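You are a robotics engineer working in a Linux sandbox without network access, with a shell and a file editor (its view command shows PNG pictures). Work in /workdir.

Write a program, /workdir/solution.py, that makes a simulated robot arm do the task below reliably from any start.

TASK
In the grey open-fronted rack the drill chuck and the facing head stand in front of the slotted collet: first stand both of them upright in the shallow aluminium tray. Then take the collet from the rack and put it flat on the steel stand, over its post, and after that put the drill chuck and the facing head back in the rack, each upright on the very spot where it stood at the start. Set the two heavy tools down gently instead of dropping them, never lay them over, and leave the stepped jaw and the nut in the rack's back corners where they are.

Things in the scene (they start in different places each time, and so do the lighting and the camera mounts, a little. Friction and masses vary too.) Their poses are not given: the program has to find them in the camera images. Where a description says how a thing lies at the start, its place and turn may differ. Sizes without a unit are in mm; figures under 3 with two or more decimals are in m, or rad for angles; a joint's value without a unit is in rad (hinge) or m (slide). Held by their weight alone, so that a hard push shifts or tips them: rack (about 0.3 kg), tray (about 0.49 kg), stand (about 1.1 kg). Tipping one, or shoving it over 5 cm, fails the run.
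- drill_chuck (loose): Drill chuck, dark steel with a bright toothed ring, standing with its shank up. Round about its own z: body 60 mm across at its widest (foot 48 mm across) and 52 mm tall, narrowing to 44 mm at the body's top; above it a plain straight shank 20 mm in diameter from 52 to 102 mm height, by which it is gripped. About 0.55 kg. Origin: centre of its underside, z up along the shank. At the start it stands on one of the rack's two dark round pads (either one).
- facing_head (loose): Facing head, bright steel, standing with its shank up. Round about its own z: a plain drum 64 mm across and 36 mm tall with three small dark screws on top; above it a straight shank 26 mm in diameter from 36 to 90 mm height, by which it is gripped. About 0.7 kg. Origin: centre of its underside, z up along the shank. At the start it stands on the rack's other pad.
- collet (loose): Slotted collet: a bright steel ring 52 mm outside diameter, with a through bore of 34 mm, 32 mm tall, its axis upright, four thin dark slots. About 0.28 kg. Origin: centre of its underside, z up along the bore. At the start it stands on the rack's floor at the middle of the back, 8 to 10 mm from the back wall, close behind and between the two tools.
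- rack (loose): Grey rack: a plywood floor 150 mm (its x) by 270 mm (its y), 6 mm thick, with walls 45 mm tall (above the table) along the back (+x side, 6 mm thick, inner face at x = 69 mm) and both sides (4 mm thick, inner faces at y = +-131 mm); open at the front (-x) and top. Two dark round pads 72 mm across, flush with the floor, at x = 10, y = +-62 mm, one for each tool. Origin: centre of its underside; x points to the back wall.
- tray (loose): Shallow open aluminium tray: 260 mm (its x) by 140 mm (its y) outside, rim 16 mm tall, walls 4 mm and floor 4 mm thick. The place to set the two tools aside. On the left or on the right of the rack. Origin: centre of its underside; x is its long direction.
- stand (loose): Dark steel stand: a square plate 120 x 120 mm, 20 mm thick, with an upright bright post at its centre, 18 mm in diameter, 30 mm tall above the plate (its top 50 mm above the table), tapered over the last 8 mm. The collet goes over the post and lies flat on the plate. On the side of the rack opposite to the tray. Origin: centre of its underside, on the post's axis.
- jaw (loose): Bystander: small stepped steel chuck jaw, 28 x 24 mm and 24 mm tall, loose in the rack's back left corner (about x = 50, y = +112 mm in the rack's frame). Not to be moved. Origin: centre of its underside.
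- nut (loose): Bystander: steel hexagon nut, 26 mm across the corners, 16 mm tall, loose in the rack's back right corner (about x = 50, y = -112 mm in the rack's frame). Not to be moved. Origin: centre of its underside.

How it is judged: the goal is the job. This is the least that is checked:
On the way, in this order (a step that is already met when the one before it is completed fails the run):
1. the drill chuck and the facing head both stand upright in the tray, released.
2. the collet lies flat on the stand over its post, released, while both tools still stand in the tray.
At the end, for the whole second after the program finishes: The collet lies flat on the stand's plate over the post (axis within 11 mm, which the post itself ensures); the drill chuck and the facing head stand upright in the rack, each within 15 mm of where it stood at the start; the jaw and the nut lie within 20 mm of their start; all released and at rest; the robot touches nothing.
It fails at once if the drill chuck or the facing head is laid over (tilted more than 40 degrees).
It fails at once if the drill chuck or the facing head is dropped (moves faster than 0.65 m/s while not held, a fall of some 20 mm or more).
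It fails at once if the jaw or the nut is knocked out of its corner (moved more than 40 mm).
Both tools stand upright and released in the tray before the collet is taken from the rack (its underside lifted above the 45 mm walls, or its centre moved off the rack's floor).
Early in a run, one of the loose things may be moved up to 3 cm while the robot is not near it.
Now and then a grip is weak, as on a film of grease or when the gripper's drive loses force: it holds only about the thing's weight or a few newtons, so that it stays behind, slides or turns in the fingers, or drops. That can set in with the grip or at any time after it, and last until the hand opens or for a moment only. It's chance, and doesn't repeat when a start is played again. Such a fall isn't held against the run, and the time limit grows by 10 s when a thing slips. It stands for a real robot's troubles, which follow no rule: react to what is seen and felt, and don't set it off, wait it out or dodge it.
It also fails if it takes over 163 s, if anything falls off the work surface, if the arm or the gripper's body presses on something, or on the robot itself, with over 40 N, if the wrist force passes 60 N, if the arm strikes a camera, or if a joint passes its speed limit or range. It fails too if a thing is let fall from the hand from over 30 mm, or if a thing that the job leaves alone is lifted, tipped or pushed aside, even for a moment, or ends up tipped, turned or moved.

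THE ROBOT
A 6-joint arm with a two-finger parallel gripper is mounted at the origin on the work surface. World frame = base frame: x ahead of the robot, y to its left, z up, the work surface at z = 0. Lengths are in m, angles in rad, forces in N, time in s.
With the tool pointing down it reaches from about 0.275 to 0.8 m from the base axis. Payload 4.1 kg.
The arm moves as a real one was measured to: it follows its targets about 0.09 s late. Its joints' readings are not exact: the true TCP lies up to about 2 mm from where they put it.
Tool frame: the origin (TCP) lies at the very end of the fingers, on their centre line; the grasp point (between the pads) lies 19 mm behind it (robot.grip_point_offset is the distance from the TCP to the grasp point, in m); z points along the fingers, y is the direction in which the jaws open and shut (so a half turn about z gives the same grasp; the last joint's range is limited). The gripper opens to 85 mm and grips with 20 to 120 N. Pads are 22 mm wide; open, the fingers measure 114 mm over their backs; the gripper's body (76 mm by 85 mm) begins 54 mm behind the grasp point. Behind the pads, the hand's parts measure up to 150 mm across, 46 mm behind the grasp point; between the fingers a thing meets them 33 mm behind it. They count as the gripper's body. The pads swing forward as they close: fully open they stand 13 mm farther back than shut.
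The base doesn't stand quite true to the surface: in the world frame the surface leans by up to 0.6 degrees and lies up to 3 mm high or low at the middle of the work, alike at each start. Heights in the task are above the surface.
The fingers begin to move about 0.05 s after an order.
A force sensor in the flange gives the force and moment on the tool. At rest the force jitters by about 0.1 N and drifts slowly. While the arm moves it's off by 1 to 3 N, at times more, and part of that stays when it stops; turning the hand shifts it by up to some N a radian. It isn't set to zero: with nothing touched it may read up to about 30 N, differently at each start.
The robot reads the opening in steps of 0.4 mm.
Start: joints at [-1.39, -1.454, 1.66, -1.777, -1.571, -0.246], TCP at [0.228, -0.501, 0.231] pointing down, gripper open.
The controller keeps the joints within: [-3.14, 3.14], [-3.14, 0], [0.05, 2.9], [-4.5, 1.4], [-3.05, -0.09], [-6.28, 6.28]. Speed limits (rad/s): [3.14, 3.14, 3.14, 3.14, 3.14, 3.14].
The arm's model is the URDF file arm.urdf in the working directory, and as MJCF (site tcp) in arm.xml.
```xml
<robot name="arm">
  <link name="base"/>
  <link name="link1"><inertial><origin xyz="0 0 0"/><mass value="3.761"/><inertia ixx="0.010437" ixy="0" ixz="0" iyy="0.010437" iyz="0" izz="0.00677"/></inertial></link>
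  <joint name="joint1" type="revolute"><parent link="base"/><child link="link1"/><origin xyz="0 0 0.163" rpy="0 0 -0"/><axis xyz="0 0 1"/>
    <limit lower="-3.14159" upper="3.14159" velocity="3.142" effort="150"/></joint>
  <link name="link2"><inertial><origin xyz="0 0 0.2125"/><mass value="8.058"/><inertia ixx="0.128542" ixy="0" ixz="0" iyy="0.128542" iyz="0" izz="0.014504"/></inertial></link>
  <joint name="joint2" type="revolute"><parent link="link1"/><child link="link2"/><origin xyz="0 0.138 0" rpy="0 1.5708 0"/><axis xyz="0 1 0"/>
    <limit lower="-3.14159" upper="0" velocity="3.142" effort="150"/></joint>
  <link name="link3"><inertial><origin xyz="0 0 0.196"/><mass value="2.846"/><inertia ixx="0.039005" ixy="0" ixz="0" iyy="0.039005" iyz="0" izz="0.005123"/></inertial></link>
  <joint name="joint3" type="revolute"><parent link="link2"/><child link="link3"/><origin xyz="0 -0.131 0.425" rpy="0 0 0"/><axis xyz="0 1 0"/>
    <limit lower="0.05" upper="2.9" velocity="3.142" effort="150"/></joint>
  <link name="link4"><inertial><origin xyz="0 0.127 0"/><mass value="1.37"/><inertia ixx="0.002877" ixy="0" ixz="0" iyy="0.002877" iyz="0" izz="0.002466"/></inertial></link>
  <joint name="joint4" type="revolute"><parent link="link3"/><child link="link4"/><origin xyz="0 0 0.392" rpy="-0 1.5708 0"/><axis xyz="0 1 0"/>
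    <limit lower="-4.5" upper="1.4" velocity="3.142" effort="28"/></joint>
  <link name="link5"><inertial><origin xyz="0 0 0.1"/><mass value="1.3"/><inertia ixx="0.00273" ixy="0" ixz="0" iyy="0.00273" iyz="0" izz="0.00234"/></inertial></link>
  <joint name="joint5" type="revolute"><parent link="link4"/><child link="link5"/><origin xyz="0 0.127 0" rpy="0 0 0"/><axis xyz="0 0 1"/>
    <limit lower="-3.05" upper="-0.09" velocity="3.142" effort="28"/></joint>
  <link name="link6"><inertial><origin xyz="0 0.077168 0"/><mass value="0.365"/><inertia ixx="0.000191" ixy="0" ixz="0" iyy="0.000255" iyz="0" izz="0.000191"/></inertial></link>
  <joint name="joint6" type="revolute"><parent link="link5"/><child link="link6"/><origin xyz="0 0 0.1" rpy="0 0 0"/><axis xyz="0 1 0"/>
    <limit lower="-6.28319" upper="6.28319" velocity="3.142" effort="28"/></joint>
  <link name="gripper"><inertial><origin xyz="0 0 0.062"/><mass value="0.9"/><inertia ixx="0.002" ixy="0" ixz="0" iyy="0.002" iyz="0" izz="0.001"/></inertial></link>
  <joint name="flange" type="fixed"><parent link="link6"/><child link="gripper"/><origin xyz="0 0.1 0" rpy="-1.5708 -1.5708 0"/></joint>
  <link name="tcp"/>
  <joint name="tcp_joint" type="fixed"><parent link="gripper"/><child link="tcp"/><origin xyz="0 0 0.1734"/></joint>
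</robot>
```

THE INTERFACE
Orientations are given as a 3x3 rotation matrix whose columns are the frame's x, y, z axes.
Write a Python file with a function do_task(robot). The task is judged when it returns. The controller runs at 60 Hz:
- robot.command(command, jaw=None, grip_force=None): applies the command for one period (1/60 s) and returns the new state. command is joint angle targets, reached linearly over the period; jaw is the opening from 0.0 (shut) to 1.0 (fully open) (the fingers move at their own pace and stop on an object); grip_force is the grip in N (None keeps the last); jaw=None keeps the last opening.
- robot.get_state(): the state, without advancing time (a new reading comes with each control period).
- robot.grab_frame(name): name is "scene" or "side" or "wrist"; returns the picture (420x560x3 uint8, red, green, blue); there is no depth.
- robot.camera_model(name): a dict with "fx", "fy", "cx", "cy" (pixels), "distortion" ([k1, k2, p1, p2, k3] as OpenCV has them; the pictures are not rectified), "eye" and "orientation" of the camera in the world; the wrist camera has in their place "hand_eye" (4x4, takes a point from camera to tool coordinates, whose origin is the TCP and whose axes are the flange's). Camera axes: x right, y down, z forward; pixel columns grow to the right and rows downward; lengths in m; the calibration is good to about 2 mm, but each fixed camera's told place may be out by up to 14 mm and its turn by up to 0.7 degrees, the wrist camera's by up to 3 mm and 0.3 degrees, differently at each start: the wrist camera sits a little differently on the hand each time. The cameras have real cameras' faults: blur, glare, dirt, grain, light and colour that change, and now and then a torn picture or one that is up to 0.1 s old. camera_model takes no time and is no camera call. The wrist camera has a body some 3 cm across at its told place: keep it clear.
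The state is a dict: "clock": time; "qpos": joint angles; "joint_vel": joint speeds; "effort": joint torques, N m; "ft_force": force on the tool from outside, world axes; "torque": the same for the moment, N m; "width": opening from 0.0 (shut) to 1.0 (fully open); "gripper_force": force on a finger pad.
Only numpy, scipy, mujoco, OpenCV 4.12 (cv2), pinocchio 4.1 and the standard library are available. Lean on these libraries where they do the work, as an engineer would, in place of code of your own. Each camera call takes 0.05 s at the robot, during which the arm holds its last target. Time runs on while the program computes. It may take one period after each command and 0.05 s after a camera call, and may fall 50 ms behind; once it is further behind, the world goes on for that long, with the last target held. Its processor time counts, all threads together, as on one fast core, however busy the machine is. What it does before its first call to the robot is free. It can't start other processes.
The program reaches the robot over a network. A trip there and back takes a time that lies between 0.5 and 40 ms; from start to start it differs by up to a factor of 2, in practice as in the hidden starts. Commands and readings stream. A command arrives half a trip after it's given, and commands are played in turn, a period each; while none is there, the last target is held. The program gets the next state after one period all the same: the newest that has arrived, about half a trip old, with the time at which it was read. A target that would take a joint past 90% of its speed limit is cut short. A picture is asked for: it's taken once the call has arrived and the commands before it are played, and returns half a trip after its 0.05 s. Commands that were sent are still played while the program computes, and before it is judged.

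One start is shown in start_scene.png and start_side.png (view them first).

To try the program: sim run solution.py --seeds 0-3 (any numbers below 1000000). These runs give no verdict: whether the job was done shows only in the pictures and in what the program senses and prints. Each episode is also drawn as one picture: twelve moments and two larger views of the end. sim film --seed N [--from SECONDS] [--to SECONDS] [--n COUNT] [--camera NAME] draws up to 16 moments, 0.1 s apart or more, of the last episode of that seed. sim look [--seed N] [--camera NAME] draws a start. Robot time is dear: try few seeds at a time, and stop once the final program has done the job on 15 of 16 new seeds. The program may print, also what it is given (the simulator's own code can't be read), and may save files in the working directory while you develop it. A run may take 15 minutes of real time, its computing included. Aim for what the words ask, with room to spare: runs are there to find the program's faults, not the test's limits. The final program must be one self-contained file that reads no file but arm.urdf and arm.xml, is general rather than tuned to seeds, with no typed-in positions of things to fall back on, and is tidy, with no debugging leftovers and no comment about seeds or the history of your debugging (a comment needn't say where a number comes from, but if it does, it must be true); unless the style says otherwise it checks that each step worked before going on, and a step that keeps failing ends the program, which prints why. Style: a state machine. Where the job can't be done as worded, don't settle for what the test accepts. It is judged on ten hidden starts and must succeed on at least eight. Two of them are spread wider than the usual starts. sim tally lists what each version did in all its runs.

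View /workdir/start_scene.png

View /workdir/start_side.png

```bash
cd /workdir; ls -la; cat arm.xml; sim --help; nproc; python3 -V
```

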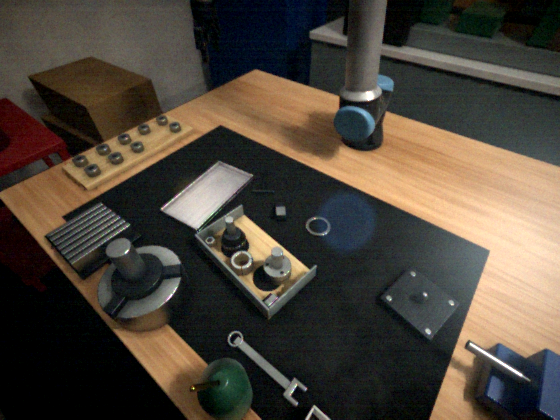

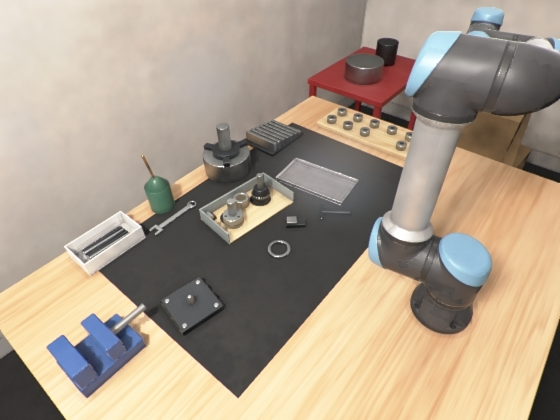

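```text
total 680
drwxr-xr-x  3 agent agent   4096 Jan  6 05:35 .
drwxr-xr-x 23 root  root    4096 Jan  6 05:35 ..
-rw-r--r--  1 agent agent   2853 Jan  1  1970 arm.urdf
-rw-r--r--  1 agent agent   1908 Jan  1  1970 arm.xml
drwxr-xr-x  2 agent agent   4096 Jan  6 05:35 pics
-rw-r--r--  1 agent agent 385937 Jan  1  1970 start_scene.png
-rw-r--r--  1 agent agent 283615 Jan  1  1970 start_side.png
<mujoco model="arm">
  <compiler angle="radian" eulerseq="XYZ"/>
  <worldbody>
    <body name="link1" pos="0 0 0.163" euler="0 0 -0">
      <joint name="joint1" axis="0 0 1" range="-3.14159 3.14159" armature="2.92"/>
      <inertial pos="0 0 0" mass="3.761" fullinertia="0.010437 0.010437 0.00677 0 0 0"/>
      <body name="link2" pos="0 0.138 0" euler="0 1.5708 0">
        <joint name="joint2" axis="0 1 0" range="-3.14159 0" armature="2.92"/>
        <inertial pos="0 0 0.2125" mass="8.058" fullinertia="0.128542 0.128542 0.014504 0 0 0"/>
        <body name="link3" pos="0 -0.131 0.425" euler="0 0 0">
          <joint name="joint3" axis="0 1 0" range="0.05 2.9" armature="2.59"/>
          <inertial pos="0 0 0.196" mass="2.846" fullinertia="0.039005 0.039005 0.005123 0 0 0"/>
          <body name="link4" pos="0 0 0.392" euler="-0 1.5708 0">
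            <joint name="joint4" axis="0 1 0" range="-4.5 1.4" armature="0.302"/>
            <inertial pos="0 0.127 0" mass="1.37" fullinertia="0.002877 0.002877 0.002466 0 0 0"/>
            <body name="link5" pos="0 0.127 0" euler="0 0 0">
              <joint name="joint5" axis="0 0 1" range="-3.05 -0.09" armature="0.297"/>
              <inertial pos="0 0 0.1" mass="1.3" fullinertia="0.00273 0.00273 0.00234 0 0 0"/>
              <body name="link6" pos="0 0 0.1" euler="0 0 0">
                <joint name="joint6" axis="0 1 0" range="-6.28319 6.28319" armature="0.292"/>
                <inertial pos="0 0.077168 0" mass="0.365" fullinertia="0.000191 0.000255 0.000191 0 0 0"/>
                <body name="gripper" pos="0 0.1 0" euler="-1.5708 -1.5708 0">
                  <inertial pos="0 0 0.062" mass="0.9" diaginertia="0.002 0.002 0.001"/>
                  <site name="tcp" pos="0 0 0.1734"/>
                </body>
              </body>
            </body>
          </body>
        </body>
      </body>
    </body>
  </worldbody>
</mujoco>usage: sim [-h] {run,look,film,tally} ...

positional arguments:
  {run,look,film,tally}

options:
  -h, --help            show this help message and exit
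4
Python 3.13.15
```

```bash
cd /workdir; for c in run look film tally; do sim $c --help; done; sim look --seed 1; sim look --seed 2 --camera wrist; ls pics; python3 -c "import PIL, matplotlib"
```

```text
usage: sim run [-h] [--seeds SEEDS] [--film] program

positional arguments:
  program

options:
  -h, --help     show this help message and exit
  --seeds SEEDS
  --film
usage: sim look [-h] [--seed SEED] [--camera CAMERA]

options:
  -h, --help       show this help message and exit
  --seed SEED
  --camera CAMERA
usage: sim film [-h] [--seed SEED] [--from START] [--to STOP] [--n N]
                [--camera CAMERA]

options:
  -h, --help       show this help message and exit
  --seed SEED
  --from START
  --to STOP
  --n N
  --camera CAMERA
usage: sim tally [-h] [program]

positional arguments:
  program

options:
  -h, --help  show this help message and exit
picture: /workdir/pics/look_1.png
picture: /workdir/pics/look_2.png
look_1.png
look_2.png
Traceback (most recent call last):
  File "<string>", line 1, in <module>
    import PIL, matplotlib
ModuleNotFoundError: No module named 'matplotlib'
```

View /workdir/pics/look_1.png

View /workdir/pics/look_2.png

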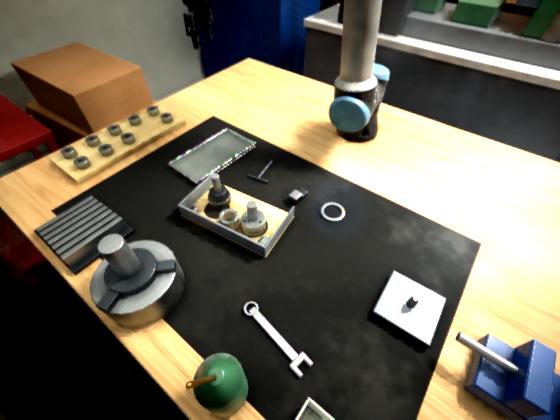

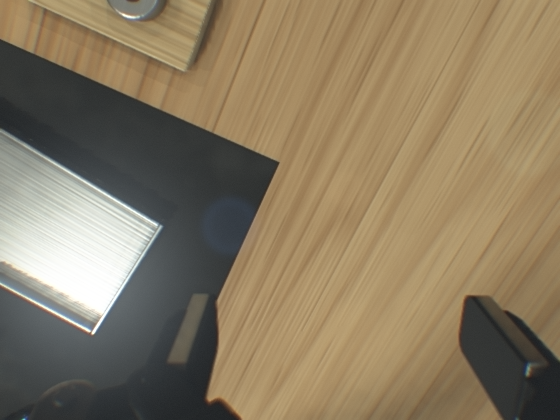

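```bash
cd /workdir; mkdir -p dev; cat > dev/p0.py <<'E'
import numpy as np
def do_task(robot):
    np.set_printoptions(precision=4,suppress=True)
    for n in ("scene","side","wrist"): print(n,robot.camera_model(n))
    print(robot.get_state(), robot.grip_point_offset, [a for a in dir(robot) if a[0]!='_'])
E
sim run dev/p0.py --seeds 0
for s in 3 4 5 6 7 8 9 10 11 12 13 14; do sim look --seed $s --camera side >/dev/null; done
python3 -c "
import cv2,numpy as np
I=[cv2.imread(f'pics/look_{s}.png') for s in range(3,15)]
cv2.imwrite('dev/m.png',np.vstack([np.hstack(I[i*3:i*3+3]) for i in range(4)]))"
```

View /workdir/dev/m.png

```text
seed 0: ran (1.3 s)
  peaks (forces smoothed over 0.04 s; joint_speed as a share of its limit): {'wrist_N': 0.02, 'joint_speed': 0.0}
  printed:
    scene {'fx': 287.7, 'fy': 287.7, 'cx': 279.5, 'cy': 209.5, 'distortion': array([-0.0076,  0.0103,  0.    ,  0.    ,  0.    ]), 'eye': array([0.8885, 0.3441, 0.6545]), 'orientation': array([[-0.6484,  0.5811, -0.4918],
           [ 0.7611,  0.5063, -0.4054],
           [ 0.0134, -0.6372, -0.7706]])}
    side {'fx': 380.52, 'fy': 380.03, 'cx': 282.44875, 'cy': 209.47375, 'distortion': array([-0.0541,  0.0611, -0.001 , -0.0001, -0.0206]), 'eye': array([-0.0422,  0.6685,  0.8152]), 'orientation': array([[-0.764 , -0.4397,  0.4723],
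           [-0.6452,  0.5133, -0.5658],
           [ 0.0063, -0.737 , -0.6758]])}
    wrist {'fx': 427.9858333333334, 'fy': 427.9858333333334, 'cx': 285.6775, 'cy': 206.665, 'distortion': array([0., 0., 0., 0., 0.]), 'hand_eye': array([[ 0.    , -0.9476, -0.3193,  0.0814],
           [ 1.    ,  0.0002, -0.0005, -0.0174],
           [ 0.0006, -0.3193,  0.9476, -0.1423],
           [ 0.    ,  0.    ,  0.    ,  1.    ]])}
    {'clock': 0.0, 'qpos': array([-1.3901, -1.4535,  1.66  , -1.7773, -1.5708, -0.2461]), 'joint_vel': array([ 0.0012, -0.0005, -0.0024, -0.0016, -0.0017, -0.0001]), 'effort': array([ -0.2863, -27.7589, -22.6959,  -2.533 ,  -0.0112,   0.0045]), 'ft_force': array([ 2.9475,  4.9313, -8.2131]), 'torque': array([ 0.1565, -0.0219,  0.0437]), 'gripper_force': 0.0, 'width': 0.9981030444964871} 0.0187 ['Unreachable', 'camera_model', 'command', 'get_state', 'grab_frame', 'grip_point_offset']
1 run
```

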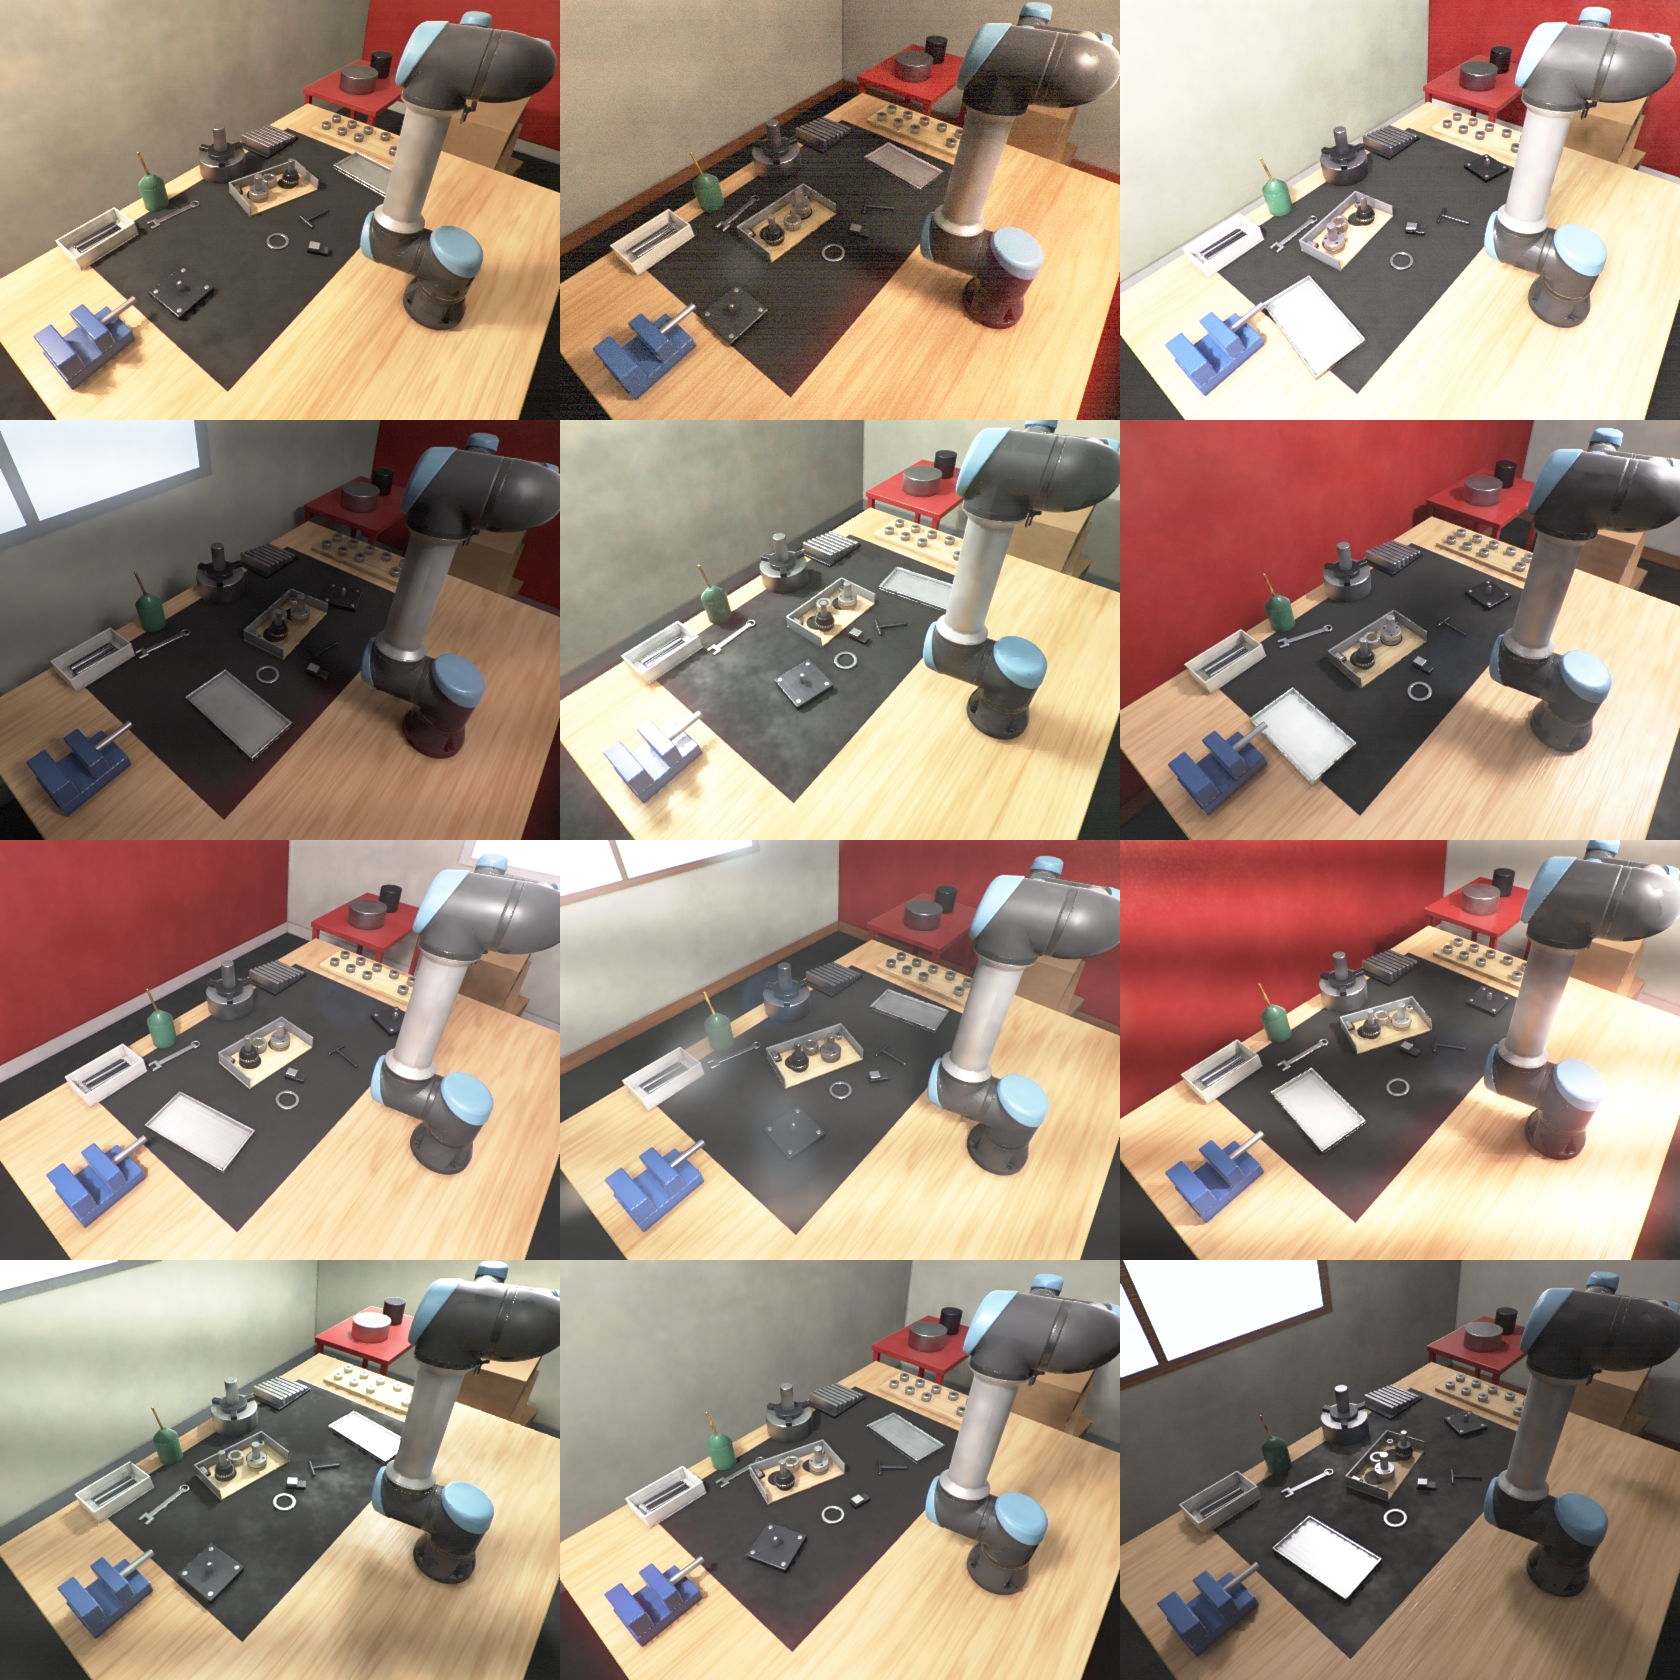

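```bash
cd /workdir; cat > dev/p1.py <<'E'
import numpy as np, mujoco, pickle, time
from scipy.spatial.transform import Rotation as Rot
M=mujoco.MjModel.from_xml_path('arm.xml'); D=mujoco.MjData(M)
def fk(q):
    D.qpos[:]=q; mujoco.mj_kinematics(M,D); T=np.eye(4); T[:3,:3]=D.site_xmat[0].reshape(3,3); T[:3,3]=D.site_xpos[0]; return T
def ik(p,R,q):
    q=q.copy(); J=np.zeros((6,6))
    for _ in range(60):
        T=fk(q); e=np.r_[p-T[:3,3],Rot.from_matrix(R@T[:3,:3].T).as_rotvec()]
        if abs(e).max()<1e-6: break
        mujoco.mj_comPos(M,D); mujoco.mj_jacSite(M,D,J[:3],J[3:],0); d=np.linalg.solve(J,e); q+=d/max(1,abs(d).max()/.3)
    return q
def down(a,t=0):
    c,s=np.cos(a),np.sin(a)
    return np.array([[-c,-s,0],[-s,c,0],[0,0,-1.]])@Rot.from_euler('y',t).as_matrix()
def do_task(robot):
    np.set_printoptions(precision=3,suppress=True)
    st=robot.get_state(); q=st['qpos'].copy(); print(fk(q))
    out=dict(cams={n:robot.camera_model(n) for n in ('scene','side','wrist')},views=[])
    def fixed():
        for n in ('scene','side'): out['views'].append((n,robot.grab_frame(n),None,robot.get_state()['clock']))
    fixed()
    for r,b,z,a in [(.42,-.75,.33,-.75),(.45,-.35,.33,-.35),(.45,0,.33,0),(.45,.35,.33,.35),(.42,.75,.33,.75),(.45,.7,.18,.7),(.53,0,.19,0),(.48,-.7,.18,-.7)]:
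        q1=ik(np.array([r*np.cos(b),r*np.sin(b),z]),down(a,0.12 if z>.3 else 0),q)
        n=int(60*max(.6,abs(q1-q).max()*1.875/2.0))
        for i in range(1,n+1):
            s=i/n; robot.command(q+(q1-q)*(10*s**3-15*s**4+6*s**5))
        q=q1
        for i in range(20): st=robot.command(q)
        im=robot.grab_frame('wrist'); st=robot.get_state()
        print(q,(st['qpos']-q)*1e3,st['ft_force'])
        out['views'].append(('wrist',im,fk(st['qpos']),st['clock']))
    fixed()
    pickle.dump(out,open('dev/s_%.5f.pkl'%out['cams']['scene']['eye'][0],'wb')); print(out['cams']['scene']['eye'][0],out['cams']['wrist']['hand_eye'])
E
sim run dev/p1.py --seeds 0-1; ls dev
```

```text
seed 0: ran (11.87 s)
  peaks (forces smoothed over 0.04 s; joint_speed as a share of its limit): {'wrist_N': 6.57, 'joint_speed': 0.63}
  printed:
    [[ 0.414 -0.91  -0.     0.228]
     [-0.91  -0.414  0.    -0.501]
     [-0.     0.    -1.     0.231]
     [ 0.     0.     0.     1.   ]]
    [-1.05  -1.707  1.634 -1.383 -1.606  2.843] [ 0.003  0.    -0.005 -0.002  0.004  0.001] [ 3.598 -6.405 -9.599]
    [-0.631 -1.634  1.568 -1.39  -1.604  2.862] [ 0.022  0.005 -0.003  0.008 -0.003 -0.005] [ 4.723 -5.618 -9.18 ]
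    [-0.281 -1.634  1.568 -1.39  -1.604  2.862] [ 0.026 -0.007 -0.015 -0.004  0.009 -0.005] [ 5.792 -4.47  -9.198]
    [ 0.069 -1.634  1.568 -1.39  -1.604  2.862] [ 0.03   0.005  0.009 -0.004 -0.003 -0.005] [ 7.554 -2.415 -9.573]
    [ 0.45  -1.707  1.634 -1.383 -1.606  2.843] [ 0.015 -0.012  0.007 -0.014  0.004  0.001] [ 7.828  0.083 -8.831]
    [ 0.398 -1.663  2.009 -1.916 -1.571  2.839] [-0.005  0.    -0.006 -0.001 -0.     0.015] [ 7.253  0.294 -7.807]
    [-0.256 -1.475  1.794 -1.889 -1.571  2.886] [-0.032 -0.001  0.003  0.003  0.012  0.007] [ 6.553 -3.215 -8.389]
    [-0.983 -1.588  1.938 -1.921 -1.571  2.859] [-0.031  0.002 -0.001 -0.008 -0.    -0.007] [ 3.715 -6.086 -8.703]
    0.8885494610259622 [[ 0.    -0.948 -0.319  0.081]
     [ 1.     0.    -0.001 -0.017]
     [ 0.001 -0.319  0.948 -0.142]
     [ 0.     0.     0.     1.   ]]
seed 1: ran (11.82 s)
  peaks (forces smoothed over 0.04 s; joint_speed as a share of its limit): {'wrist_N': 6.56, 'joint_speed': 0.63}
  printed:
    [[ 0.414 -0.91  -0.     0.228]
     [-0.91  -0.414 -0.    -0.501]
     [ 0.     0.    -1.     0.231]
     [ 0.     0.     0.     1.   ]]
    [-1.05  -1.707  1.634 -1.383 -1.606  2.843] [ 0.003  0.012 -0.005 -0.002 -0.008 -0.011] [-5.013 -0.214 -1.657]
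    [-0.631 -1.634  1.568 -1.39  -1.604  2.862] [ 0.022  0.005  0.009 -0.004 -0.003  0.007] [-5.155 -1.337 -2.42 ]
    [-0.281 -1.634  1.568 -1.39  -1.604  2.862] [ 0.014 -0.007 -0.003 -0.004  0.009 -0.005] [-4.921 -2.508 -1.338]
    [ 0.069 -1.634  1.568 -1.39  -1.604  2.862] [ 0.018  0.017 -0.015 -0.004 -0.015  0.007] [-4.727 -4.069 -2.05 ]
    [ 0.45  -1.707  1.634 -1.383 -1.606  2.843] [ 0.015  0.    -0.017 -0.002  0.004  0.001] [-3.78  -5.661 -1.545]
    [ 0.398 -1.663  2.009 -1.916 -1.571  2.839] [-0.005  0.012 -0.006 -0.001  0.012  0.003] [-4.084 -4.553 -1.226]
    [-0.256 -1.475  1.794 -1.889 -1.571  2.886] [-0.044  0.011 -0.009  0.015 -0.     0.007] [-5.46  -2.372 -1.906]
    [-0.983 -1.588  1.938 -1.921 -1.571  2.859] [-0.031 -0.01  -0.025 -0.008 -0.     0.005] [-4.215  0.308 -1.856]
    0.8951351130544324 [[ 0.    -0.948 -0.319  0.081]
     [ 1.     0.    -0.001 -0.017]
     [ 0.001 -0.319  0.948 -0.142]
     [ 0.     0.     0.     1.   ]]
seed 0 drawn, picture: /workdir/pics/film_3_0.png
seed 1 drawn, picture: /workdir/pics/film_3_1.png
2 run
m.png
p0.py
p1.py
s_0.88855.pkl
s_0.89514.pkl
```

```bash
cd /workdir; cat > dev/show.py <<'E'
import pickle,sys,cv2,numpy as np
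def mont(I,n=3,f='dev/m.png'):
    I=list(I)
    while len(I)%n: I.append(np.zeros_like(I[0]))
    cv2.imwrite(f,np.vstack([np.hstack(I[i:i+n]) for i in range(0,len(I),n)])[...,::-1])
if __name__=='__main__':
    I=[]
    for f in sys.argv[1:]:
        d=pickle.load(open(f,'rb')); I+=[v[1] for v in d['views'] if v[0]=='wrist']
    mont(I,4)
E
python3 dev/show.py dev/s_*.pkl
```

View /workdir/dev/m.png

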